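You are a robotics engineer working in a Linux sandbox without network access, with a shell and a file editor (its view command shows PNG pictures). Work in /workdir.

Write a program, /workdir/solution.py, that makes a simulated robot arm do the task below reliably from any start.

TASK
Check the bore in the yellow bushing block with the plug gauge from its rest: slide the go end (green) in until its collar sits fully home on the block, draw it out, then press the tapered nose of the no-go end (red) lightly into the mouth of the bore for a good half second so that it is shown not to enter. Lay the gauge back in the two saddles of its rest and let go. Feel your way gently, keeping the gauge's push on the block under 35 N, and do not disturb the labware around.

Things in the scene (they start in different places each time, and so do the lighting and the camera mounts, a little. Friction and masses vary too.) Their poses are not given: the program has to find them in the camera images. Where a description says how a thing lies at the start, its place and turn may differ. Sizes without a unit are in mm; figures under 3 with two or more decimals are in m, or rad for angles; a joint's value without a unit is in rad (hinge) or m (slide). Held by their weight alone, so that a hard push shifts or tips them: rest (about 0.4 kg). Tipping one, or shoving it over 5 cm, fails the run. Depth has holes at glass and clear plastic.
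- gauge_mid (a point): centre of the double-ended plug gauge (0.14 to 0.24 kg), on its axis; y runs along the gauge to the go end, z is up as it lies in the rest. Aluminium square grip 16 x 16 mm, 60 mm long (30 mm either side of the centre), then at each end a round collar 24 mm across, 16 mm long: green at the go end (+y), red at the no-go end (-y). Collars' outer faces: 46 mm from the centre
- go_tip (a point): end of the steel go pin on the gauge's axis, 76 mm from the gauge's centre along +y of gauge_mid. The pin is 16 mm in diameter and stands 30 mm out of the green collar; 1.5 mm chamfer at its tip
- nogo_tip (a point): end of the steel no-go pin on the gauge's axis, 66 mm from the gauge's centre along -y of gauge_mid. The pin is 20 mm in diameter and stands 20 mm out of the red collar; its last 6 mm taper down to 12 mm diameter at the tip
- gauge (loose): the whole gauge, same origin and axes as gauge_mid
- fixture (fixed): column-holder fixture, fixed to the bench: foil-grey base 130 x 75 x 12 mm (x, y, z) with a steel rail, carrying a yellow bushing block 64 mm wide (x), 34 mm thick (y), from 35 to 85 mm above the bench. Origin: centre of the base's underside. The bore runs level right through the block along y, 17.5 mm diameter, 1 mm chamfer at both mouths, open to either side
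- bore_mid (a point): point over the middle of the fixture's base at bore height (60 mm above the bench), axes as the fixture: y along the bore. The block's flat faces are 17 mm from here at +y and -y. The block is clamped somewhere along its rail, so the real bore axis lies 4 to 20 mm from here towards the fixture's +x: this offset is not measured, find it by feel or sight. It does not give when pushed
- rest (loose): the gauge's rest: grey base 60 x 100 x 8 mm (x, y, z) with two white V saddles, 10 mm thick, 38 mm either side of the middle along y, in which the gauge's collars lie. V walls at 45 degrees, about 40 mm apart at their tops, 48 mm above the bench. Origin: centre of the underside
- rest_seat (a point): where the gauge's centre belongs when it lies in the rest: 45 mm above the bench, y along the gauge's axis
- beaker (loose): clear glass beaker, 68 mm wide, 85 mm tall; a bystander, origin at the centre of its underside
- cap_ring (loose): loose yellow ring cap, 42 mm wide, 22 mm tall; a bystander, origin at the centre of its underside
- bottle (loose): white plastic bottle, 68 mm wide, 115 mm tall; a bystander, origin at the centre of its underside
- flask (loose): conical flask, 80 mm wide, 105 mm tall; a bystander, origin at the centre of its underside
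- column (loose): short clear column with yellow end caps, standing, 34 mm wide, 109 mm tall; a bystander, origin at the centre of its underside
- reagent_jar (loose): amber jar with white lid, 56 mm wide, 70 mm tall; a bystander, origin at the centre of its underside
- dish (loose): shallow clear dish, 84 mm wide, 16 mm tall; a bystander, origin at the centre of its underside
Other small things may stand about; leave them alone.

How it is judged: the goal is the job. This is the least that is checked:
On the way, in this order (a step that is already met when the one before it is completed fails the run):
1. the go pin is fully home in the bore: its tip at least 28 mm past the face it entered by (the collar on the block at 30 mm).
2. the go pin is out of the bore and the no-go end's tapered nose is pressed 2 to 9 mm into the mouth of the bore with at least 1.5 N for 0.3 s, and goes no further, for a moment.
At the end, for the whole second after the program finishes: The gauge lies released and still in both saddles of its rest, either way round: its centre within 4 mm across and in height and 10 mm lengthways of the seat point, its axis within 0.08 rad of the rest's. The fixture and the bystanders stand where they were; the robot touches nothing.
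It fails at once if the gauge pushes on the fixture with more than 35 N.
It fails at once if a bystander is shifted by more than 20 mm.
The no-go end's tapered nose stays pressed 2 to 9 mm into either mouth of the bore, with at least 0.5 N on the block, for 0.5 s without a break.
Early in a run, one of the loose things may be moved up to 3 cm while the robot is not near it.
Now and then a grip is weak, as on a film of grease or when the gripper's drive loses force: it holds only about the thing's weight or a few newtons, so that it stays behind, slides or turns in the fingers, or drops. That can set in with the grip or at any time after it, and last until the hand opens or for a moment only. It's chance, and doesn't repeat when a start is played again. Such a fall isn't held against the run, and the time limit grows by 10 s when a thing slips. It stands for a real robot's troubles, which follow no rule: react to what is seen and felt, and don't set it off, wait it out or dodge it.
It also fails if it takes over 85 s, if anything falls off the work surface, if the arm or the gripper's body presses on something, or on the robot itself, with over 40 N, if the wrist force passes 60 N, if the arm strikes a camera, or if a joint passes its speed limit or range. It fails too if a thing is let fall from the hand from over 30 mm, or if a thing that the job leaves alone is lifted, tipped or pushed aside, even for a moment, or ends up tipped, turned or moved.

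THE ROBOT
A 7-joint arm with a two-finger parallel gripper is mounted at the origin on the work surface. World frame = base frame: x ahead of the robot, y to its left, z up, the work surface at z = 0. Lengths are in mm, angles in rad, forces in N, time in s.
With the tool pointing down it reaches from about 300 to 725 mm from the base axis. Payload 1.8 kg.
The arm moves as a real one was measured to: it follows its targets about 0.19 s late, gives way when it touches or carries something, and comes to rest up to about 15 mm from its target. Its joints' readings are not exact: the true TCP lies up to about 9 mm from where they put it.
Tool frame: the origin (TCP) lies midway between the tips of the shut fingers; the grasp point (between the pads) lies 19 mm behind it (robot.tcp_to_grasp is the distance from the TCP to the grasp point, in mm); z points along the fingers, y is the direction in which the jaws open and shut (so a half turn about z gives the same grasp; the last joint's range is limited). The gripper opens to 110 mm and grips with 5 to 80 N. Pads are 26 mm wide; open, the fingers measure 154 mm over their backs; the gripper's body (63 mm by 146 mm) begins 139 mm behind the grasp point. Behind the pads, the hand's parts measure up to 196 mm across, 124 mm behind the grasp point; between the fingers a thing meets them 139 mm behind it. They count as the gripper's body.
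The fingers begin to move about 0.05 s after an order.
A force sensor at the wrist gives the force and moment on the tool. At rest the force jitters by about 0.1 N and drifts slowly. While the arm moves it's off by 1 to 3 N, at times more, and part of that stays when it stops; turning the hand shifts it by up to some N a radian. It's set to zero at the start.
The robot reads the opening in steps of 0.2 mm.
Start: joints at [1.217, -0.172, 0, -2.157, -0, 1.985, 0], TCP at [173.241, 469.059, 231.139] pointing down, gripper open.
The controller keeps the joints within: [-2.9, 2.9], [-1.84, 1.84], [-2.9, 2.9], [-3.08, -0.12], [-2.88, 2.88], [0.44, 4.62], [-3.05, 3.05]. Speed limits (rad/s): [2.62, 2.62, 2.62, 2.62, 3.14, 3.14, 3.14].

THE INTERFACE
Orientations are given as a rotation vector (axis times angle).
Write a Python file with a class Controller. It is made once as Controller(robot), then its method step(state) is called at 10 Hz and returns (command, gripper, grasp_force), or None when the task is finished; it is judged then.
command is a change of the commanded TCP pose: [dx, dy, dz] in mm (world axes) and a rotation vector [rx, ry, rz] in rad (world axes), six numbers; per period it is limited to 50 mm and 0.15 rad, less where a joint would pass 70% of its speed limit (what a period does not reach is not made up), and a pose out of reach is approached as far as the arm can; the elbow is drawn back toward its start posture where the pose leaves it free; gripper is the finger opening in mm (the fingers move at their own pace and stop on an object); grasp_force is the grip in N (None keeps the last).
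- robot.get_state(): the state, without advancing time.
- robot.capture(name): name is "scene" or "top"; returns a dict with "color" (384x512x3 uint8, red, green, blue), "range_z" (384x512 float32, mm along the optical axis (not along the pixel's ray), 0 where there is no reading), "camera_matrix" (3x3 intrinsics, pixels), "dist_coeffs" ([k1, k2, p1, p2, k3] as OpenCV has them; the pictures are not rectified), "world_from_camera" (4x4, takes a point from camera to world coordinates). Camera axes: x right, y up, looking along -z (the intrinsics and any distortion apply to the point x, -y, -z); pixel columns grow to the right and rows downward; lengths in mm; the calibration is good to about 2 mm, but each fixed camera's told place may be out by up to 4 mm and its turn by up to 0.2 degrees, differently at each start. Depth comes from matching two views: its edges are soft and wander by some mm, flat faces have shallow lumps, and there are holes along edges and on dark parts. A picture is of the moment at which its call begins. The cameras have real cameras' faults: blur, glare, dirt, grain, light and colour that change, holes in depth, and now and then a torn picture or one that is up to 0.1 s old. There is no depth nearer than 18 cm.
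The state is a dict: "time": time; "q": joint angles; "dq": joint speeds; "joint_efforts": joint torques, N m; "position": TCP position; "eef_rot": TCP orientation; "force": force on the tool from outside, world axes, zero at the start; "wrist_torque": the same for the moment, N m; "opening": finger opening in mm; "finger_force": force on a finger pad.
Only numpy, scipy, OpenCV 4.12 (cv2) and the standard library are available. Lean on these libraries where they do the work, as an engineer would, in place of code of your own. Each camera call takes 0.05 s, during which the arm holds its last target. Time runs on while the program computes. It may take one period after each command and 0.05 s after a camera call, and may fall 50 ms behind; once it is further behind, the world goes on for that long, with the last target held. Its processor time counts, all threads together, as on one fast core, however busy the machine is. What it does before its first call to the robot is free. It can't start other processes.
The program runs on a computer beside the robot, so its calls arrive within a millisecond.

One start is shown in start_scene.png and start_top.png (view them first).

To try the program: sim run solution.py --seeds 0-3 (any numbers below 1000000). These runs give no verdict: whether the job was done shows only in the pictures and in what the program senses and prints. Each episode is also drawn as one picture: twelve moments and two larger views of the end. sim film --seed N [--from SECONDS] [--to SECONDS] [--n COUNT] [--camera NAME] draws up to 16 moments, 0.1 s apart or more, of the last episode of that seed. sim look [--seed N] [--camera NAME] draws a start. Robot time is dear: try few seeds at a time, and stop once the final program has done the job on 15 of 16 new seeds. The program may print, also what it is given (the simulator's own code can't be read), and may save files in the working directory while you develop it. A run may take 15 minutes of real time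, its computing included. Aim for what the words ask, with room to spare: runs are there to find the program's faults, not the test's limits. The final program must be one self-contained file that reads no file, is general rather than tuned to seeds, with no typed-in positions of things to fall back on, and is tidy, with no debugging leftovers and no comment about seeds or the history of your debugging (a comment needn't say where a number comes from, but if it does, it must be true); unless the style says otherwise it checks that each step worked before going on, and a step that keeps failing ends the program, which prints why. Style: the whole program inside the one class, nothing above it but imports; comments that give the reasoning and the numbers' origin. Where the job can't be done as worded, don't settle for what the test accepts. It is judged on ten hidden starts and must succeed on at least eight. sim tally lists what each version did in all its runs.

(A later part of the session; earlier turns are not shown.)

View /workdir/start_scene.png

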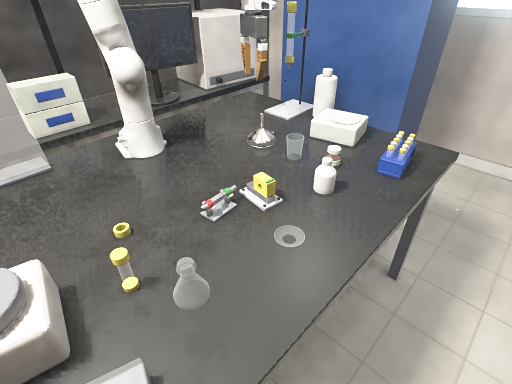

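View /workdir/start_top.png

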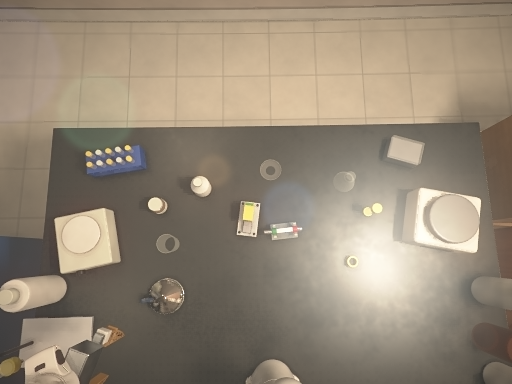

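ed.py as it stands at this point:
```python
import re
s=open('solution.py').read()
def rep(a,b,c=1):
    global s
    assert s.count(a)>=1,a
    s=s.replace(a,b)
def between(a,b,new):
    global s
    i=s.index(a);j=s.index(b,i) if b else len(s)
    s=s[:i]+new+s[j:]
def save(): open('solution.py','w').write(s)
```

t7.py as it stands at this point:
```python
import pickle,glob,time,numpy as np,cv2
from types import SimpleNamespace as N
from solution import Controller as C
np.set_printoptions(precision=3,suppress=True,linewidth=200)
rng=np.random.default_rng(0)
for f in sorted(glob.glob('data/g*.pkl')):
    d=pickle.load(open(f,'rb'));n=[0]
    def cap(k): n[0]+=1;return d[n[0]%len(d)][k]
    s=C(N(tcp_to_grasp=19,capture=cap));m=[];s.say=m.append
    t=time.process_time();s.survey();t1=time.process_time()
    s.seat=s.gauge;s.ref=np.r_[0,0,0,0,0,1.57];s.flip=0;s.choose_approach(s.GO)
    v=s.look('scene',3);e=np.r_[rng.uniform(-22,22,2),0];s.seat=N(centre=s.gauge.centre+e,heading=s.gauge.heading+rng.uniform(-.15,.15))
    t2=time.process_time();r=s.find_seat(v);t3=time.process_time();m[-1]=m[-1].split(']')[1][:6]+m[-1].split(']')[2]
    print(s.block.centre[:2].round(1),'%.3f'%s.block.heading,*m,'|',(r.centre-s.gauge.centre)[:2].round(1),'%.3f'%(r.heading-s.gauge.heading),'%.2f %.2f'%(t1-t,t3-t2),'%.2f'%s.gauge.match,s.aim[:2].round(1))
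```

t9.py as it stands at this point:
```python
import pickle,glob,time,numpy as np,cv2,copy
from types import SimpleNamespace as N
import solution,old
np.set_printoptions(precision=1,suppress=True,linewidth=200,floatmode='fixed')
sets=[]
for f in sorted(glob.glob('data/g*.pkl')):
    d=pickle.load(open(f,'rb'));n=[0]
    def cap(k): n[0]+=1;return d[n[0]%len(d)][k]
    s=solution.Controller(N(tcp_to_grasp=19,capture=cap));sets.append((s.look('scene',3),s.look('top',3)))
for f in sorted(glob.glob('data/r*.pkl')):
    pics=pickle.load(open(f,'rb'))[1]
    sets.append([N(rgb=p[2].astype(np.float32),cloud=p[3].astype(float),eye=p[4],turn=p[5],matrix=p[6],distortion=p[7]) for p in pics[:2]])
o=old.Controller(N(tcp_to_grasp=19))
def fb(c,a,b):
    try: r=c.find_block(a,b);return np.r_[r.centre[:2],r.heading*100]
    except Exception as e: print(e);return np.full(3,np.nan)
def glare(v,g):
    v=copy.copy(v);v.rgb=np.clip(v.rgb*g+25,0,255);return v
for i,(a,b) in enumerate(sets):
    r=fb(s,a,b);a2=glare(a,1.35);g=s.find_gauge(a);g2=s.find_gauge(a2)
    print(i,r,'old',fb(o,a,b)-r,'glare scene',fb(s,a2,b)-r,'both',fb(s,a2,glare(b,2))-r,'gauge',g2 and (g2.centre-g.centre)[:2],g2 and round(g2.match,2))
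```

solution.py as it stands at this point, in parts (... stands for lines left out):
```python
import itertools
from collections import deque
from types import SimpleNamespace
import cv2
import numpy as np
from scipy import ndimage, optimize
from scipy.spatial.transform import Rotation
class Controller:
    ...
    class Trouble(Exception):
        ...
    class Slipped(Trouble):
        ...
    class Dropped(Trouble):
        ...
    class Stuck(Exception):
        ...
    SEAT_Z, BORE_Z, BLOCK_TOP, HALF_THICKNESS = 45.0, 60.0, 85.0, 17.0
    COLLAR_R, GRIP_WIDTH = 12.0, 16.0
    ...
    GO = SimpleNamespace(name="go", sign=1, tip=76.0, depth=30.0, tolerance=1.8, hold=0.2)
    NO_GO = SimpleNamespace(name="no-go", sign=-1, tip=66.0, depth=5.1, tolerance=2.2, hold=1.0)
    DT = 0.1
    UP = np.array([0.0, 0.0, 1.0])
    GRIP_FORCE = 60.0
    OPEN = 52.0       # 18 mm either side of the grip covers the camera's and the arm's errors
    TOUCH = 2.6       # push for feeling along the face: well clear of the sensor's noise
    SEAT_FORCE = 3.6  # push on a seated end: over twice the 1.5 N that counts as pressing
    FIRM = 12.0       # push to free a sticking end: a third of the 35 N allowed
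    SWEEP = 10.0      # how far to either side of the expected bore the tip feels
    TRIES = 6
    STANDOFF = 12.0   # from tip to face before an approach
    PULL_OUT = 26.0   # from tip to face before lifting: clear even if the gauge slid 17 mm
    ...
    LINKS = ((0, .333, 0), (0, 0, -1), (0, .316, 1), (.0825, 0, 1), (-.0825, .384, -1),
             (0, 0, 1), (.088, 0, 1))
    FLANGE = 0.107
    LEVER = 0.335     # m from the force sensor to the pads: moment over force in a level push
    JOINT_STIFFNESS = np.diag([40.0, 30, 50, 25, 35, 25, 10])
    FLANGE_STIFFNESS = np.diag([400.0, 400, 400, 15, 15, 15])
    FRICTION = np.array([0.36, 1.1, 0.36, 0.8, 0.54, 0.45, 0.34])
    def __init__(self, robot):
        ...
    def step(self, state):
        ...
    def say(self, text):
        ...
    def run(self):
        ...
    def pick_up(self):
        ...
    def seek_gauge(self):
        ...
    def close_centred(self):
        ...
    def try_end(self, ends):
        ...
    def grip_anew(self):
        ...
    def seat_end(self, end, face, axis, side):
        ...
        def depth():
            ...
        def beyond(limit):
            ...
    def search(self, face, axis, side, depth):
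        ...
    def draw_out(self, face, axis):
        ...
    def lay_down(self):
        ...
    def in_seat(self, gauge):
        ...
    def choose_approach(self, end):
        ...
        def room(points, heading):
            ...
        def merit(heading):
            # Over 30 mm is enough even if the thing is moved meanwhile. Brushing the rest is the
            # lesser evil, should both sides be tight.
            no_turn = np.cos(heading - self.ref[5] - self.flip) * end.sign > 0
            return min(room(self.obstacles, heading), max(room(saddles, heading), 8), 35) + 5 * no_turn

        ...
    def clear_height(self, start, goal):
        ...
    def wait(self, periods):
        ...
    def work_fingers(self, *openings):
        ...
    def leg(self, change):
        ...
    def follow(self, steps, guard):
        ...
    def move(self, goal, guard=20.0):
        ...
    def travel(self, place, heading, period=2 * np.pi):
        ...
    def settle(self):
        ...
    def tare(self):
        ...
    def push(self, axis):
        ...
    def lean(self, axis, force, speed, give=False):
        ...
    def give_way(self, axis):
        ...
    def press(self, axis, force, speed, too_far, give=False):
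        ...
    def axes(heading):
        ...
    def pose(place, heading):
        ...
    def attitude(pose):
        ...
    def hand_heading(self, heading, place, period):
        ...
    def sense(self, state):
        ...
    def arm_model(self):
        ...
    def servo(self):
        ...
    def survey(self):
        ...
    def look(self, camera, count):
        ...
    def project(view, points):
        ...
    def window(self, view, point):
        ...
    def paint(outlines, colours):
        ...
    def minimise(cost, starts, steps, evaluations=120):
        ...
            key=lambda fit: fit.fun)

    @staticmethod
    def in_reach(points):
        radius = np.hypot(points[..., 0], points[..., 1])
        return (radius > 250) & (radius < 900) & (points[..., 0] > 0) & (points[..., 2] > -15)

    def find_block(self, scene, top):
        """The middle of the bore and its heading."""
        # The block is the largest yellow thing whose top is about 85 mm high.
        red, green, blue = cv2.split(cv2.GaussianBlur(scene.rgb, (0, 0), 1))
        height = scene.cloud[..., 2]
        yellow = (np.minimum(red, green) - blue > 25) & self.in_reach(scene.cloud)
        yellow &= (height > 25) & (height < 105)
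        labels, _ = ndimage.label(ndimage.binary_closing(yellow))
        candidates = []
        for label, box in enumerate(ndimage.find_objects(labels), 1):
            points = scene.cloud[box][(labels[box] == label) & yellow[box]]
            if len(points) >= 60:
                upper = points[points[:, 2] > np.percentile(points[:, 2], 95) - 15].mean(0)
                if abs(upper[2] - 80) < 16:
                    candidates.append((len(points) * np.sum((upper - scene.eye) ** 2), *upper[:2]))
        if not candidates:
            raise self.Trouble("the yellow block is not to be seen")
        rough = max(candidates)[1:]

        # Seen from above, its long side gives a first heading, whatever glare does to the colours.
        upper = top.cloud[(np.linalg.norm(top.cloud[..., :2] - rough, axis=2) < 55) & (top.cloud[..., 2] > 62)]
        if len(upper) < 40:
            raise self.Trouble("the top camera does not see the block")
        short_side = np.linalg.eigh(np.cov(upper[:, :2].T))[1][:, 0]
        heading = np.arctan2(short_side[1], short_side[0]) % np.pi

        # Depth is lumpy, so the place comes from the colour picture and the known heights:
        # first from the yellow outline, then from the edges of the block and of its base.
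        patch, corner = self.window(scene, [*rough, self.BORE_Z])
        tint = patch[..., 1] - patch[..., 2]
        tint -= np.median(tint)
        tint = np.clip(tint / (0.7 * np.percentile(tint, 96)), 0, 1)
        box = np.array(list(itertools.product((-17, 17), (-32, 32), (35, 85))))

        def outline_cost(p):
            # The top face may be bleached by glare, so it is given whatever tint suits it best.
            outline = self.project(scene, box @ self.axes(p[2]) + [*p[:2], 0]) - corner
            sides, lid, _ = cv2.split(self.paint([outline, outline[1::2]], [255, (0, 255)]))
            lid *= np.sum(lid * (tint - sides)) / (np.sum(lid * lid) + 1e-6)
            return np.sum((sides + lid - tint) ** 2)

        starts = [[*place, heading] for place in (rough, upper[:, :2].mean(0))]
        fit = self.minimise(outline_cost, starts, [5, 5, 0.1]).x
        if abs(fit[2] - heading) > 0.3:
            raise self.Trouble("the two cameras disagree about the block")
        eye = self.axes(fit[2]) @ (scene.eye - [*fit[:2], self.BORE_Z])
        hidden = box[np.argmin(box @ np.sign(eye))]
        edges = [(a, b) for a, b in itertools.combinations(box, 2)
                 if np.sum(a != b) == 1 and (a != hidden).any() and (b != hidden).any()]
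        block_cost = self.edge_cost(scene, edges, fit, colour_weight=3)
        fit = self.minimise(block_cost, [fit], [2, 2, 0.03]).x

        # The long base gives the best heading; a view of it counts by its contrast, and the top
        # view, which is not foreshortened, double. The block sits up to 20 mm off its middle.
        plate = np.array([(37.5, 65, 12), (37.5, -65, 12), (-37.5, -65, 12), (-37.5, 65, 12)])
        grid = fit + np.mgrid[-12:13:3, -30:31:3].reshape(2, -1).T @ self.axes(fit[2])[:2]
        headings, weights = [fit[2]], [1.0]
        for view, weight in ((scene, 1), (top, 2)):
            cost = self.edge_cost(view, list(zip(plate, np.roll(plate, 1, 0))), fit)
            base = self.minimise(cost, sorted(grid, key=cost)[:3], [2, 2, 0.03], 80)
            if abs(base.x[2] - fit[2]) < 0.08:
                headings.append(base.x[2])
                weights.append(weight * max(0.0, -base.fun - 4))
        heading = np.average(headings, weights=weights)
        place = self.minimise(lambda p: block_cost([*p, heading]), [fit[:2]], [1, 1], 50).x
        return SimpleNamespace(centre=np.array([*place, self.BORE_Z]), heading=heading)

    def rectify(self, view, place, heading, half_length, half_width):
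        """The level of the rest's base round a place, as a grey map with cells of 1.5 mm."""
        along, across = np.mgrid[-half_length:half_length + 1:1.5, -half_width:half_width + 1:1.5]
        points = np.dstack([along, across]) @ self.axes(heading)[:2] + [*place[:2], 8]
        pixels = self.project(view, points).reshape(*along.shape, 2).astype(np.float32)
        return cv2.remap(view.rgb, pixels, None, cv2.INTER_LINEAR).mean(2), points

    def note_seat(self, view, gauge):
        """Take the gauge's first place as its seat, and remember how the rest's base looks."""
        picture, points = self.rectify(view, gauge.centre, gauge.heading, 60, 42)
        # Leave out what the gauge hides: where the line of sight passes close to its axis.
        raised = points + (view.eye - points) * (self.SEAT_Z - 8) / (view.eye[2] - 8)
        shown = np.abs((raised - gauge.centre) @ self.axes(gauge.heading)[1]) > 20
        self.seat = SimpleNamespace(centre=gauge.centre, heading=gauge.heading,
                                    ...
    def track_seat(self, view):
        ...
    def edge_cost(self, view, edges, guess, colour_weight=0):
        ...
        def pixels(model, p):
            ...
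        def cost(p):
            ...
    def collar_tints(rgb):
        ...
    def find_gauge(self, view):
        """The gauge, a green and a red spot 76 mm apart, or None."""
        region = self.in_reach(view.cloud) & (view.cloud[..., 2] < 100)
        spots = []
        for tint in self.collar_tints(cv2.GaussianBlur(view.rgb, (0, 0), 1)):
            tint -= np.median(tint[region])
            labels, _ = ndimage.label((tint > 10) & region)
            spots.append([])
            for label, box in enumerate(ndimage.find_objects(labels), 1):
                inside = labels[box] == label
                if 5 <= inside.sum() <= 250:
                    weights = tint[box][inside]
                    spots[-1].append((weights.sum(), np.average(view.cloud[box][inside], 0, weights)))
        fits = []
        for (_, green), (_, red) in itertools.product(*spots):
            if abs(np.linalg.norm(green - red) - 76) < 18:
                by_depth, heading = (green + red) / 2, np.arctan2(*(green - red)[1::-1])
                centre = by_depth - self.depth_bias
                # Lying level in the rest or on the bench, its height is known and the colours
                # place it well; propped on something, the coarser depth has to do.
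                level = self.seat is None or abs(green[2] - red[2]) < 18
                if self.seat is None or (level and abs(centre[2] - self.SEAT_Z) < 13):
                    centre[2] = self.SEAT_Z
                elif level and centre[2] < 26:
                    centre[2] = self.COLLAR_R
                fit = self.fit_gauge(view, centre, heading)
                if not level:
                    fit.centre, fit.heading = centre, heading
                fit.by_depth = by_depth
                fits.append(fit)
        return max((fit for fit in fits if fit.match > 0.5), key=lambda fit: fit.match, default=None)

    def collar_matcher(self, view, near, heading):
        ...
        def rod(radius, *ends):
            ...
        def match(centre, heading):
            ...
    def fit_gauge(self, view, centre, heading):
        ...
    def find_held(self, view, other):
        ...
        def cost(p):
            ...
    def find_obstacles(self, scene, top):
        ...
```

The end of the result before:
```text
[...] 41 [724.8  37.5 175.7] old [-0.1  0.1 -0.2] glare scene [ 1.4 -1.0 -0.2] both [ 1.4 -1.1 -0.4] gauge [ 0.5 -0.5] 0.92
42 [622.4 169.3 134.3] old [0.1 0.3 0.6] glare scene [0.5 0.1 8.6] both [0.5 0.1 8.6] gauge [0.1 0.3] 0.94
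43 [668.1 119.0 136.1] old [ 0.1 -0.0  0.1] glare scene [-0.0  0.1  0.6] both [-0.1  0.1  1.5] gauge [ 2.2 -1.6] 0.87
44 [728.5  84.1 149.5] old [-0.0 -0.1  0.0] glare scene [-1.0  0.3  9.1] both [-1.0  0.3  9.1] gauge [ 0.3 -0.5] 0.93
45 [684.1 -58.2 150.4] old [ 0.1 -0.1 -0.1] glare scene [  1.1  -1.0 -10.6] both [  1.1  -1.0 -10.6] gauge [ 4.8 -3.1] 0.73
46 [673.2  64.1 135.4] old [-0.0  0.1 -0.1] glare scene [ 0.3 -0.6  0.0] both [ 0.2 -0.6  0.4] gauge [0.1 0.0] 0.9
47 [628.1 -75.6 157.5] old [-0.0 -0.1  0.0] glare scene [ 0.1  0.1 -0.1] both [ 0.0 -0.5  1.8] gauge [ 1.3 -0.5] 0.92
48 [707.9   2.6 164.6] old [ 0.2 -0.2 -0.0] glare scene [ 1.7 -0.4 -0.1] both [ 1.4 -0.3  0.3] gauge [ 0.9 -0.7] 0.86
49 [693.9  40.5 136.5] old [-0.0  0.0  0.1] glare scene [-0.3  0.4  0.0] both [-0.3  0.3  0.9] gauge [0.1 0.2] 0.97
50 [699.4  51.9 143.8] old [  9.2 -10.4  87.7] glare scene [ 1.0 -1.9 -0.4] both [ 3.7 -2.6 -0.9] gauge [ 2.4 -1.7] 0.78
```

```bash
cd /workdir; cat > p9.py <<'E'
from ed import *
between("    def find_block","    def rectify",'''    def find_block(self, scene, top):
        """The middle of the bore and its heading.

        Depth is lumpy, so it only gives a first guess; the place comes from the colour picture
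        and the known heights: first from the yellow outline, then from the block's edges.
        """
        rough = self.spot_block(scene)
        # Seen from above, its shape gives a first heading, whatever glare does to the colours.
        near = np.linalg.norm(top.cloud[..., :2] - rough, axis=2) < 55
        upper = top.cloud[near & (top.cloud[..., 2] > 62)][:, :2]
        if len(upper) < 40:
            raise self.Trouble("the top camera does not see the block")
        short_side = np.linalg.eigh(np.cov(upper.T))[1][:, 0]
        heading = np.arctan2(short_side[1], short_side[0]) % np.pi

        patch, corner = self.window(scene, [*rough, self.BORE_Z])
        tint = patch[..., 1] - patch[..., 2]
        tint -= np.median(tint)
        tint = np.clip(tint / (0.7 * np.percentile(tint, 96)), 0, 1)
        box = np.array(list(itertools.product((-17, 17), (-32, 32), (35, 85))))

        def outline_cost(place):
            # The top face may be bleached by glare, so it is given whatever tint suits it best.
            outline = self.project(scene, box @ self.axes(heading) + [*place, 0]) - corner
            sides, lid, _ = cv2.split(self.paint([outline, outline[1::2]], [255, (0, 255)]))
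            lid *= np.sum(lid * (tint - sides)) / (np.sum(lid * lid) + 1e-6)
            return np.sum((sides + lid - tint) ** 2)

        place = self.minimise(outline_cost, [rough, upper.mean(0)], [5, 5], 60).x

        # The long base gives the heading. A view counts by its contrast, and the top view, which
        # is not foreshortened, double; where the two disagree, the weaker is dropped.
        headings, contrasts = np.transpose([self.fit_base(top, upper.mean(0), heading),
                                            self.fit_base(scene, place, heading)])
        weights = np.maximum(contrasts - 4, 1e-3) * [2, 1]
        weights *= np.abs(headings - headings[np.argmax(weights)]) < 0.05
        heading = np.average(headings, weights=weights)

        place = self.minimise(outline_cost, [place], [2, 2], 60).x
        eye = self.axes(heading) @ (scene.eye - [*place, self.BORE_Z])
        hidden = box[np.argmin(box @ np.sign(eye))]
        edges = [(a, b) for a, b in itertools.combinations(box, 2)
                 if np.sum(a != b) == 1 and (a != hidden).any() and (b != hidden).any()]
        cost = self.edge_cost(scene, edges, [*place, heading], colour_weight=3)
        place = self.minimise(lambda p: cost([*p, heading]), [place], [2, 2], 60).x
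        return SimpleNamespace(centre=np.array([*place, self.BORE_Z]), heading=heading)

    def spot_block(self, view):
        """Roughly where the block is: the largest yellow thing whose top is about 85 mm high."""
        red, green, blue = cv2.split(cv2.GaussianBlur(view.rgb, (0, 0), 1))
        height = view.cloud[..., 2]
        yellow = (np.minimum(red, green) - blue > 25) & self.in_reach(view.cloud)
        yellow &= (height > 25) & (height < 105)
        labels, _ = ndimage.label(ndimage.binary_closing(yellow))
        candidates = []
        for label, box in enumerate(ndimage.find_objects(labels), 1):
            points = view.cloud[box][(labels[box] == label) & yellow[box]]
            if len(points) >= 60:
                upper = points[points[:, 2] > np.percentile(points[:, 2], 95) - 15].mean(0)
                if abs(upper[2] - 78) < 18:
                    candidates.append((len(points) * np.sum((upper - view.eye) ** 2), *upper[:2]))
        if not candidates:
            raise self.Trouble("the yellow block is not to be seen")
        return np.array(max(candidates)[1:])

    def fit_base(self, view, place, heading):
        """Heading and edge contrast of the fixture's base, up to 20 mm off the block at this place."""
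        plate = np.array([(37.5, 65, 12), (37.5, -65, 12), (-37.5, -65, 12), (-37.5, 65, 12)])
        guess = np.array([*place, heading])
        cost = self.edge_cost(view, list(zip(plate, np.roll(plate, 1, 0))), guess)
        grid = guess + np.mgrid[-6:7:3, -24:25:4, -0.18:0.19:0.06].reshape(3, -1).T @ self.axes(heading)
        fit = self.minimise(cost, sorted(grid, key=cost)[:4], [2, 2, 0.03], 80)
        return fit.x[2], -fit.fun

''')
save()
E
python3 p9.py; cat >> t9.py <<'E'
E
sed -i "s/^o=old.Controller/_fb=s.fit_base;L=[]\ndef fbb(v,p,h):\n    r=_fb(v,p,h);L.append((h*100,r[0]*100,r[1]));return r\ns.fit_base=fbb\no=old.Controller/; s/,'gauge',g2.*/,'pca',round(L[-6][0]-r[2]),np.array(L[-6][1:])-[r[2],0],np.array(L[-5][1:])-[r[2],0])/" t9.py; time python3 t9.py
```

```text
0 [706.8 -51.7 136.7] old [-0.1  0.0  0.0] glare scene [ 0.6 -0.2  0.2] both [ 0.4 -0.2  0.3] pca -8 [-0.0 12.1] [0.0 8.4]
1 [666.8  43.3 161.3] old [ 0.0 -0.0  0.1] glare scene [ 1.9 -0.8 -0.4] both [ 1.8 -0.7 -1.2] pca 0 [-0.6 12.7] [3.1 7.6]
2 [700.2   7.5 179.9] old [-0.1 -0.1  0.0] glare scene [ 0.2 -0.6  0.1] both [ 0.2 -0.6  1.4] pca 4 [ 0.0 11.7] [-0.1  7.1]
3 [659.3 -80.7 133.0] old [ 0.1 -0.1 -0.3] glare scene [ 0.2 -0.5  0.1] both [ 0.2 -0.4 -0.2] pca -5 [ 0.1 11.8] [-0.3  7.6]
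4 [646.5  45.9 135.3] old [-0.1  0.2  0.3] glare scene [0.1 0.5 0.2] both [-0.1  0.7  0.3] pca -1 [-0.1 12.7] [0.6 7.7]
5 [727.9  51.1 151.1] old [-0.0  0.1  0.1] glare scene [0.6 0.3 0.1] both [0.6 0.2 0.6] pca 3 [-0.2 12.4] [0.8 8.1]
6 [626.6 126.7 146.6] old [-0.1  0.0 -0.0] glare scene [ 0.8 -1.1  0.1] both [ 0.5 -0.9  2.5] pca 6 [-0.6 11.4] [2.0 8.5]
7 [513.1 153.0 143.7] old [0.1 0.0 0.0] glare scene [0.8 0.2 0.1] both [ 0.8  0.3 -0.1] pca -7 [-0.1 12.5] [0.5 8.1]
8 [530.9 -39.9 136.1] old [ 0.0 -0.1 -0.5] glare scene [ 0.1  0.6 -3.1] both [ 0.1  0.6 -3.1] pca -6 [-3.0  2.9] [0.0 8.1]
9 [625.7 139.7 171.4] old [-0.0  0.0  0.4] glare scene [-1.1  2.3  0.1] both [-1.2  2.3  0.2] pca -1 [ 0.0 12.2] [8.4 7.7]
10 [570.9 -61.6 139.3] old [-0.1  0.2  0.1] glare scene [ 0.5 -0.7 -0.1] both [ 0.4 -0.7 -0.1] pca -3 [-0.0 12.8] [0.2 7.8]
11 [ 718.6 -134.6  170.4] old [-0.1  0.1  0.1] glare scene [ 0.0 -0.2  0.3] both [-0.1 -0.2 -0.0] pca 0 [ 0.3 10.0] [-0.9  8.6]
12 [724.7  37.4 175.6] old [ 0.0 -0.2 -0.0] glare scene [ 1.4 -0.8 -0.1] both [ 1.4 -0.9 -0.8] pca 4 [0.2 9.7] [-0.6  8.1]
13 [543.4 142.2 140.9] old [-0.2  0.2  0.1] glare scene [ 0.5 -0.0 -0.3] both [ 0.8 -0.4 -0.5] pca 1 [-0.2 12.3] [0.7 8.3]
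14 [697.8  21.4 144.9] old [0.0 0.0 0.1] glare scene [ 1.7 -1.5  0.1] both [ 1.5 -1.3  0.0] pca -2 [ 0.2 12.1] [-0.7  8.7]
15 [622.3 169.5 134.2] old [0.3 0.1 1.0] glare scene [-0.0 -0.9 -0.3] both [ 0.1 -0.9 -1.0] pca -1 [ 0.0 12.1] [9.1 7.2]
16 [668.1 119.0 136.4] old [ 0.1 -0.2 -0.2] glare scene [-0.1  0.3  0.3] both [-0.2  0.2  1.8] pca -5 [-0.1 11.1] [0.3 7.7]
17 [684.1 -58.3 150.4] old [ 0.1 -0.0 -0.1] glare scene [ 0.8 -1.9  0.1] both [ 0.7 -1.8  0.2] pca -8 [ 0.1 12.6] [-0.4  6.9]
18 [728.6  84.0 149.0] old [-0.1  0.2  0.3] glare scene [-1.4  2.7  0.2] both [-0.4 -0.9 -0.5] pca 7 [ 0.3 11.5] [-1.4  7.4]
19 [673.1  64.1 135.2] old [ 0.1  0.0 -0.0] glare scene [-0.5  1.9 -0.0] both [-0.3  1.7 -0.4] pca -13 [ 0.0 12.6] [-0.1  8.7]
20 [628.1 -75.7 157.5] old [ 0.0 -0.0  0.0] glare scene [ 0.1  0.1 -0.1] both [-0.0 -0.4  1.9] pca -16 [-0.4 11.4] [1.4 8.2]
21 [708.0   2.5 164.7] old [-0.1  0.1 -0.1] glare scene [ 1.5 -0.2 -0.1] both [ 1.4 -0.3  0.4] pca 0 [-0.3 11.5] [1.1 8.3]
22 [693.9  40.5 136.6] old [-0.0 -0.0 -0.1] glare scene [-0.2  0.3 -0.3] both [-0.4  0.4  0.8] pca 1 [-0.5 10.5] [3.1 6.2]
23 [700.5  12.7 137.5] old [-0.0  0.1  0.0] glare scene [ 0.3 -0.4  0.4] both [ 0.2 -0.4  1.0] pca -6 [ 0.1 11.1] [-0.3  7.9]
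24 [706.8 -51.7 136.7] old [-0.1  0.0  0.1] glare scene [ 0.4 -0.2  0.2] both [ 0.4 -0.2  0.2] pca -6 [ 0.0 11.9] [-0.1  8.4]
25 [700.3   7.1 180.1] old [-0.0  0.2 -0.1] glare scene [ 0.1 -0.2  0.2] both [-0.1 -0.1  1.2] pca 6 [ 0.1 11.6] [-0.5  7.1]
26 [706.8 -51.7 136.7] old [-0.1  0.0  0.1] glare scene [ 0.4 -0.2  0.2] both [ 0.4 -0.2  0.2] pca -6 [ 0.0 11.9] [-0.1  8.4]
27 [666.9  43.4 161.4] old [-0.0 -0.1  0.2] glare scene [ 1.7 -0.7 -0.5] both [ 1.9 -0.7 -1.2] pca 3 [-0.7 12.7] [3.3 7.6]
28 [659.5 -80.9 132.8] old [-0.2  0.0 -0.1] glare scene [ 0.0 -0.3 -0.0] both [ 0.2 -0.4 -0.2] pca -4 [ 0.0 11.8] [-0.1  7.5]
29 [646.4  45.9 135.4] old [-0.1  0.1  0.3] glare scene [0.0 0.6 0.1] both [-0.1  0.9  0.2] pca -2 [-0.1 12.7] [0.7 7.7]
30 [700.3   7.1 180.1] old [-0.0  0.2 -0.1] glare scene [ 0.1 -0.2  0.2] both [-0.1 -0.1  1.2] pca 6 [ 0.1 11.6] [-0.5  7.1]
31 [727.8  51.2 151.2] old [-0.0 -0.0  0.1] glare scene [0.6 0.2 0.1] both [0.6 0.0 1.0] pca 8 [-0.2 12.3] [0.8 8.2]
32 [626.4 126.9 146.4] old [ 0.2 -0.1 -0.1] glare scene [ 1.1 -1.4  0.3] both [ 0.8 -1.1  2.4] pca 8 [-0.4 11.5] [1.2 8.5]
33 [513.1 153.0 143.7] old [-0.1  0.1 -0.1] glare scene [0.9 0.3 0.1] both [ 0.7  0.6 -0.2] pca 0 [-0.1 12.5] [0.4 8.1]
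34 [700.3   7.1 180.1] old [-0.0  0.2 -0.1] glare scene [ 0.1 -0.2  0.2] both [-0.1 -0.1  1.2] pca 6 [ 0.1 11.6] [-0.5  7.1]
35 [625.7 139.8 171.3] old [-0.1  0.1  0.4] glare scene [-1.1  2.2 -0.0] both [-1.2  2.2 -0.2] pca -5 [ 0.0 12.2] [-19.8   6.8]
36 [570.8 -61.4 139.2] old [ 0.3 -0.4  0.0] glare scene [ 0.5 -0.7 -0.0] both [ 0.5 -0.9  0.0] pca -2 [-0.0 12.8] [0.1 7.8]
37 [531.0 -40.0 135.3] old [-0.0  0.1 -0.3] glare scene [-0.1  0.8 -2.4] both [ 0.1  0.6 -2.4] pca -8 [-2.2  4.7] [0.8 8.1]
38 [543.5 142.2 141.1] old [-0.0  0.0 -0.0] glare scene [ 0.8 -0.3 -0.7] both [ 0.6 -0.3 -1.1] pca 4 [-0.1 12.3] [0.2 8.2]
39 [ 718.5 -134.7  170.6] old [-0.2  0.1  0.0] glare scene [ 0.1 -0.3  0.3] both [ 0.1 -0.2 -0.4] pca 1 [0.4 9.7] [-1.0  8.6]
40 [697.8  21.6 145.2] old [-0.1  0.0 -0.3] glare scene [ 1.5 -1.6 -0.3] both [ 1.6 -1.7 -0.1] pca 3 [-0.2 11.9] [0.7 8.7]
41 [724.8  37.5 175.5] old [-0.1  0.1  0.0] glare scene [ 1.3 -1.0  0.1] both [ 1.4 -1.0 -0.4] pca 5 [0.2 9.7] [-0.7  7.9]
42 [622.4 169.4 134.5] old [0.0 0.3 0.4] glare scene [-0.1 -1.0 -0.6] both [-0.1 -0.8 -1.1] pca -13 [-0.3 12.0] [1.5 7.2]
43 [668.0 119.1 136.2] old [ 0.2 -0.1 -0.0] glare scene [-0.1  0.2  0.3] both [-0.0  0.2  1.9] pca -3 [-0.0 11.1] [0.1 7.8]
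44 [728.5  84.1 149.4] old [-0.1 -0.1  0.1] glare scene [-0.3 -1.0 -0.2] both [-0.3 -1.0 -0.6] pca 8 [-0.1 11.3] [0.3 7.3]
45 [684.1 -58.3 150.3] old [ 0.0 -0.0  0.0] glare scene [ 0.7 -1.9  0.2] both [ 0.8 -1.8  0.2] pca -2 [-0.0 12.7] [0.0 7.1]
46 [673.2  64.1 135.1] old [-0.1  0.1  0.2] glare scene [ 0.3 -0.5  0.0] both [-0.5  1.7 -0.6] pca -11 [ 0.0 12.3] [-0.1  8.7]
47 [628.2 -75.7 157.4] old [-0.1 -0.1  0.1] glare scene [-0.0  0.0  0.1] both [-0.1 -0.6  2.5] pca -11 [-0.3 12.1] [1.1 8.2]
48 [708.0   2.6 164.7] old [ 0.2 -0.1 -0.1] glare scene [ 1.6 -0.3 -0.1] both [ 1.6 -0.4  0.4] pca -1 [-0.3 11.4] [1.1 8.3]
49 [693.8  40.5 136.8] old [ 0.0  0.0 -0.2] glare scene [-0.2  0.4 -0.3] both [-0.3  0.4  0.8] pca 2 [-0.5 10.5] [2.9 6.2]
50 [699.3  51.9 143.9] old [  9.3 -10.4  87.7] glare scene [ 1.1 -1.8 -0.1] both [ 0.9 -1.6  0.4] pca 2 [-0.1 10.7] [0.4 7.1]

real	0m50.172s
user	0m54.091s
sys	0m0.832s
```

```bash
cd /workdir; cat > p10.py <<'E'
from ed import *
rep('''            no_turn = np.cos(heading - self.ref[5] - self.flip) * end.sign > 0
            return min(room(self.obstacles, heading), max(room(saddles, heading), 8), 35) + 5 * no_turn
''','''            # lesser evil, should both sides be tight. The arm, stretched out, hovers 780 mm away.
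            hand = self.block.centre - self.axes(heading)[0] * (self.HALF_THICKNESS + self.PULL_OUT + end.tip)
            spare = 780 - np.hypot(*(hand + self.offset)[:2])
            no_turn = np.cos(heading - self.ref[5] - self.flip) * end.sign > 0
            return min(room(self.obstacles, heading), max(room(saddles, heading), 8), spare, 35) + 5 * no_turn
''')
rep('''            # lesser evil, should both sides be tight.
''','')
rep('''        for (_, green), (_, red) in itertools.product(*spots):
''','''        strongest = (sorted(found, key=lambda spot: -spot[0])[:6] for found in spots)   # not grain
        for (_, green), (_, red) in itertools.product(*strongest):
''')
save()
E
python3 p10.py; grep -n -A9 "def merit" solution.py; python3 t7.py 2>&1 | head -0; sim run solution.py --seeds 2004,2010 | grep -v 'printed\|drawn'
```

```text
409:        def merit(heading):
410-            # Over 30 mm is enough even if the thing is moved meanwhile. Brushing the rest is the
411-            # lesser evil, should both sides be tight. The arm, stretched out, hovers 780 mm away.
412-            hand = self.block.centre - self.axes(heading)[0] * (self.HALF_THICKNESS + self.PULL_OUT + end.tip)
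413-            spare = 780 - np.hypot(*(hand + self.offset)[:2])
414-            no_turn = np.cos(heading - self.ref[5] - self.flip) * end.sign > 0
415-            return min(room(self.obstacles, heading), max(room(saddles, heading), 8), spare, 35) + 5 * no_turn
416-
417-        return max(self.block.heading, self.block.heading + np.pi, key=merit)
418-
seed 2004: ran (35.06 s, 0.56 s of it while the program computed)
  peaks (forces smoothed over 0.04 s; joint_speed as a share of its limit): {'wrist_N': 5.8, 'joint_speed': 0.29}
      9.1 s  gauge gripped in its rest
     16.6 s  go end seated: 30.2 mm past the face, 3.1 N
     25.4 s  no-go end seated: 4.6 mm past the face, 3.6 N
     33.5 s  done: the go end enters, the no-go end does not; gauge back in its rest
seed 2010: ran (35.93 s, 0.42 s of it while the program computed)
  peaks (forces smoothed over 0.04 s; joint_speed as a share of its limit): {'wrist_N': 4.07, 'joint_speed': 0.43}
      9.6 s  gauge gripped in its rest
     17.4 s  go end seated: 30.1 mm past the face, 3.3 N
     26.8 s  no-go end seated: 4.6 mm past the face, 3.3 N
     34.4 s  done: the go end enters, the no-go end does not; gauge back in its rest
2 run
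```

```bash
cd /workdir; cat > p11.py <<'E'
from ed import *
between("            # Over 30 mm is enough","        return max(self.block.heading",'''            # Over 30 mm is enough even if the thing is moved meanwhile. Should both sides be tight,
            # brushing the rest or stretching the arm (to 780 mm) is better than touching labware.
            hand = self.block.centre - self.axes(heading)[0] * (self.HALF_THICKNESS + self.PULL_OUT + end.tip)
            harmless = min(room(saddles, heading), 780 - np.hypot(*(hand + self.offset)[:2]))
            no_turn = np.cos(heading - self.ref[5] - self.flip) * end.sign > 0
            return min(room(self.obstacles, heading), max(harmless, 8), 35) + 5 * no_turn

''')
save()
E
python3 p11.py; sim run solution.py --seeds 3000-3007 | grep -v 'printed\|drawn'; sim run solution.py --seeds 3008-3015 | grep -v 'printed\|drawn'; ls -t pics | head -16
```

```text
seed 3000: ran (55.45 s, 0.75 s of it while the program computed)
  peaks (forces smoothed over 0.04 s; joint_speed as a share of its limit): {'wrist_N': 4.19, 'joint_speed': 0.43}
      8.4 s  gauge gripped in its rest
     12.7 s  the grip has gone weak (25 N)
     25.5 s  gauge gripped in its rest
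     33.1 s  go end seated: 30.1 mm past the face, 3.4 N
     44.4 s  no-go end seated: 4.6 mm past the face, 3.5 N
     53.9 s  done: the go end enters, the no-go end does not; gauge back in its rest
seed 3001: ran (38.88 s, 0.47 s of it while the program computed)
  peaks (forces smoothed over 0.04 s; joint_speed as a share of its limit): {'wrist_N': 5.35, 'joint_speed': 0.44}
     10.2 s  gauge gripped in its rest
     17.6 s  go end seated: 30.1 mm past the face, 3.4 N
     28.8 s  no-go end seated: 4.7 mm past the face, 3.5 N
     37.3 s  done: the go end enters, the no-go end does not; gauge back in its rest
seed 3002: ran (49.21 s, 0.76 s of it while the program computed)
  peaks (forces smoothed over 0.04 s; joint_speed as a share of its limit): {'wrist_N': 4.23, 'joint_speed': 0.37}
      9.5 s  gauge gripped in its rest
      9.9 s  the grip has gone weak (17 N)
     21.3 s  gauge gripped in its rest
     30.1 s  go end seated: 30.1 mm past the face, 3.4 N
     39.8 s  no-go end seated: 4.6 mm past the face, 3.2 N
     47.6 s  done: the go end enters, the no-go end does not; gauge back in its rest
seed 3003: ran (39.74 s, 0.54 s of it while the program computed)
  peaks (forces smoothed over 0.04 s; joint_speed as a share of its limit): {'wrist_N': 5.19, 'joint_speed': 0.47}
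      9.0 s  gauge gripped in its rest
     18.6 s  go end seated: 29.9 mm past the face, 3.2 N
     29.7 s  no-go end seated: 4.6 mm past the face, 3.6 N
     38.1 s  done: the go end enters, the no-go end does not; gauge back in its rest
seed 3004: ran (38.1 s, 0.5 s of it while the program computed)
  peaks (forces smoothed over 0.04 s; joint_speed as a share of its limit): {'wrist_N': 5.04, 'joint_speed': 0.42}
      7.9 s  gauge gripped in its rest
     16.6 s  go end seated: 30.0 mm past the face, 3.3 N
     27.1 s  no-go end seated: 4.7 mm past the face, 3.7 N
     36.5 s  done: the go end enters, the no-go end does not; gauge back in its rest
seed 3005: ran (39.02 s, 0.52 s of it while the program computed)
  peaks (forces smoothed over 0.04 s; joint_speed as a share of its limit): {'wrist_N': 4.68, 'joint_speed': 0.42}
      8.4 s  gauge gripped in its rest
     17.5 s  go end seated: 30.2 mm past the face, 3.2 N
     28.3 s  no-go end seated: 4.6 mm past the face, 3.7 N
     37.5 s  done: the go end enters, the no-go end does not; gauge back in its rest
seed 3006: ran (39.96 s, 0.46 s of it while the program computed)
  peaks (forces smoothed over 0.04 s; joint_speed as a share of its limit): {'wrist_N': 5.36, 'joint_speed': 0.43}
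      8.3 s  gauge gripped in its rest
     17.2 s  go end seated: 30.2 mm past the face, 3.4 N
     28.7 s  no-go end seated: 4.7 mm past the face, 3.4 N
     38.4 s  done: the go end enters, the no-go end does not; gauge back in its rest
seed 3007: ran (38.98 s, 0.48 s of it while the program computed)
  peaks (forces smoothed over 0.04 s; joint_speed as a share of its limit): {'wrist_N': 4.97, 'joint_speed': 0.47}
      9.2 s  gauge gripped in its rest
     18.4 s  go end seated: 30.0 mm past the face, 3.4 N
     29.7 s  no-go end seated: 4.7 mm past the face, 3.7 N
     37.4 s  done: the go end enters, the no-go end does not; gauge back in its rest
8 run
seed 3008: ran (36.23 s, 0.42 s of it while the program computed)
  peaks (forces smoothed over 0.04 s; joint_speed as a share of its limit): {'wrist_N': 4.35, 'joint_speed': 0.34}
      8.8 s  gauge gripped in its rest
     17.1 s  go end seated: 30.2 mm past the face, 3.0 N
     27.0 s  no-go end seated: 4.7 mm past the face, 3.5 N
     34.7 s  done: the go end enters, the no-go end does not; gauge back in its rest
seed 3009: ran (40.47 s, 0.47 s of it while the program computed)
  peaks (forces smoothed over 0.04 s; joint_speed as a share of its limit): {'wrist_N': 4.43, 'joint_speed': 0.45}
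     10.3 s  gauge gripped in its rest
     20.3 s  go end seated: 30.2 mm past the face, 3.4 N
     31.4 s  no-go end seated: 4.6 mm past the face, 3.6 N
     38.9 s  done: the go end enters, the no-go end does not; gauge back in its rest
seed 3010: ran (36.73 s, 0.43 s of it while the program computed)
  peaks (forces smoothed over 0.04 s; joint_speed as a share of its limit): {'wrist_N': 4.93, 'joint_speed': 0.44}
      8.8 s  gauge gripped in its rest
     17.3 s  go end seated: 30.0 mm past the face, 3.1 N
     26.9 s  no-go end seated: 4.6 mm past the face, 3.2 N
     35.2 s  done: the go end enters, the no-go end does not; gauge back in its rest
seed 3011: ran (36.57 s, 0.47 s of it while the program computed)
  peaks (forces smoothed over 0.04 s; joint_speed as a share of its limit): {'wrist_N': 4.6, 'joint_speed': 0.33}
      9.7 s  gauge gripped in its rest
     17.2 s  go end seated: 30.2 mm past the face, 3.1 N
     27.1 s  no-go end seated: 4.7 mm past the face, 3.5 N
     35.0 s  done: the go end enters, the no-go end does not; gauge back in its rest
seed 3012: ran (38.87 s, 0.47 s of it while the program computed)
  peaks (forces smoothed over 0.04 s; joint_speed as a share of its limit): {'wrist_N': 4.43, 'joint_speed': 0.46}
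      9.7 s  gauge gripped in its rest
     17.5 s  go end seated: 30.2 mm past the face, 3.2 N
     28.1 s  no-go end seated: 4.9 mm past the face, 3.7 N
     37.3 s  done: the go end enters, the no-go end does not; gauge back in its rest
seed 3013: ran (39.19 s, 0.49 s of it while the program computed)
  peaks (forces smoothed over 0.04 s; joint_speed as a share of its limit): {'wrist_N': 4.92, 'joint_speed': 0.5}
      9.5 s  gauge gripped in its rest
     18.6 s  go end seated: 30.0 mm past the face, 3.1 N
     29.9 s  no-go end seated: 4.6 mm past the face, 3.5 N
     37.6 s  done: the go end enters, the no-go end does not; gauge back in its rest
seed 3014: ran (39.13 s, 0.42 s of it while the program computed)
  peaks (forces smoothed over 0.04 s; joint_speed as a share of its limit): {'wrist_N': 4.38, 'joint_speed': 0.42}
      8.8 s  gauge gripped in its rest
     18.9 s  go end seated: 30.4 mm past the face, 3.2 N
     30.0 s  no-go end seated: 4.8 mm past the face, 3.6 N
     37.6 s  done: the go end enters, the no-go end does not; gauge back in its rest
seed 3015: ran (40.78 s, 0.38 s of it while the program computed)
  peaks (forces smoothed over 0.04 s; joint_speed as a share of its limit): {'wrist_N': 4.6, 'joint_speed': 0.48}
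     10.0 s  gauge gripped in its rest
     20.1 s  go end seated: 29.9 mm past the face, 3.3 N
     31.2 s  no-go end seated: 4.6 mm past the face, 3.5 N
     39.2 s  done: the go end enters, the no-go end does not; gauge back in its rest
8 run
film_97_3015.png
film_97_3014.png
film_97_3013.png
film_97_3012.png
film_97_3011.png
film_97_3010.png
film_97_3009.png
film_97_3008.png
film_89_3007.png
film_89_3006.png
film_89_3005.png
film_89_3004.png
film_89_3003.png
film_89_3002.png
film_89_3001.png
film_89_3000.png
```

View /workdir/pics/film_89_3000.png

```bash
cd /workdir && sim tally | tail -40; head -20 solution.py; wc -l solution.py; ls -l solution.py
```

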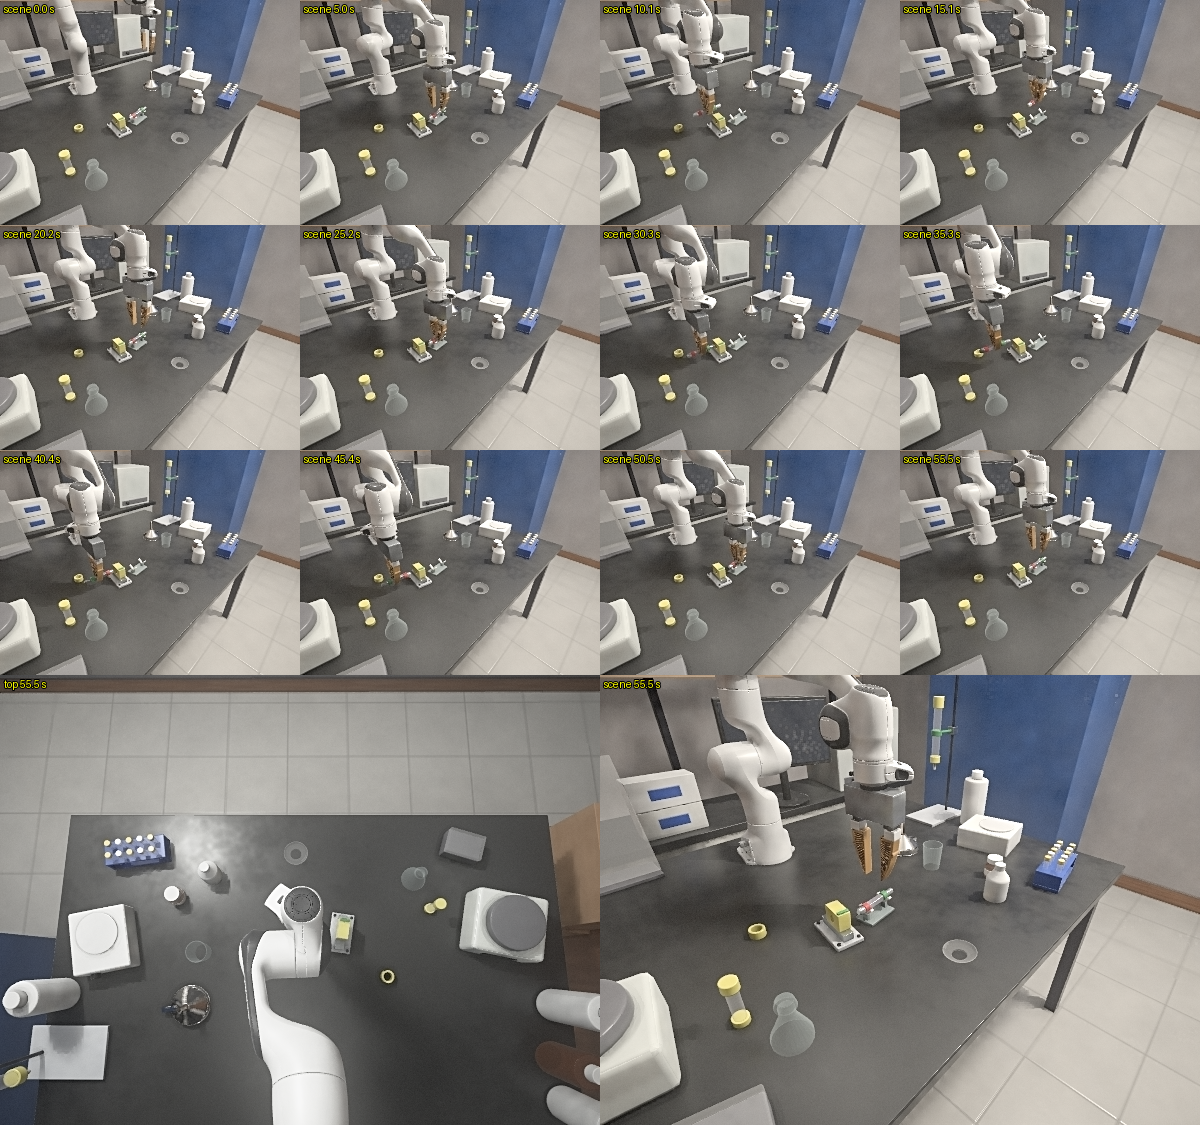

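```text
versions 1-3: 26 runs
version 4, exp2.py: 1 runs, on seeds 3; peak wrist force 1 N, highest fall 0 mm, largest shift of a thing to be left alone 0 mm
version 5, dev.py: 2 runs, on seeds 1-2; peak wrist force 8 N, highest fall 0 mm, largest shift of a thing to be left alone 0 mm
version 6, dev.py: 1 runs, on seeds 1; peak wrist force 3 N, highest fall 0 mm, largest shift of a thing to be left alone 0 mm
version 7, dev.py: 8 runs, on seeds 0-7; peak wrist force 7 N, highest fall 0 mm, largest shift of a thing to be left alone 0 mm
version 8, dev.py: 8 runs, on seeds 1,8-14; peak wrist force 7 N, highest fall 1 mm, largest shift of a thing to be left alone 0 mm
version 9, dev.py: 6 runs, on seeds 15-20; peak wrist force 5 N, highest fall 113 mm, largest shift of a thing to be left alone 0 mm
version 10, dev.py: 2 runs, on seeds 21-22; peak wrist force 9 N, highest fall 0 mm, largest shift of a thing to be left alone 0 mm
version 11, solution.py: 8 runs, on seeds 1000-1007; peak wrist force 6 N, highest fall 0 mm, largest shift of a thing to be left alone 0 mm
version 12, solution.py: 16 runs, on seeds 2000-2015; peak wrist force 6 N, highest fall 0 mm, largest shift of a thing to be left alone 0 mm
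version 13, dev.py: 1 runs, on seeds 2010; peak wrist force 4 N, highest fall 0 mm, largest shift of a thing to be left alone 0 mm
version 14, solution.py: 2 runs, on seeds 2004,2010; peak wrist force 6 N, highest fall 0 mm, largest shift of a thing to be left alone 0 mm
version 15, solution.py as it stands: 16 runs, on seeds 3000-3015; peak wrist force 5 N, highest fall 0 mm, largest shift of a thing to be left alone 0 mm
import itertools
from collections import deque
from types import SimpleNamespace

import cv2
import numpy as np
from scipy import ndimage, optimize
from scipy.spatial.transform import Rotation


class Controller:
    """Checks a bore with a go / no-go plug gauge.

    The cameras place things to a few mm, which is too coarse for a pin with 1.5 mm of play, so
    each end of the gauge is brought lightly against the block beside the bore and slid along the
    face until it drops in. The face touched on the way is the zero for the depth of entry.

    Places of things are kept as the scene camera sees them. Gripping the gauge where it was seen
    ties the arm's readings to that camera (self.offset), so the errors of both largely cancel.
    A pose is (x, y, z, tilt about x, tilt about y, heading) of the point between the pads.
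904 solution.py
-rw-r--r-- 1 agent agent 48104 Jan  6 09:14 solution.py
```

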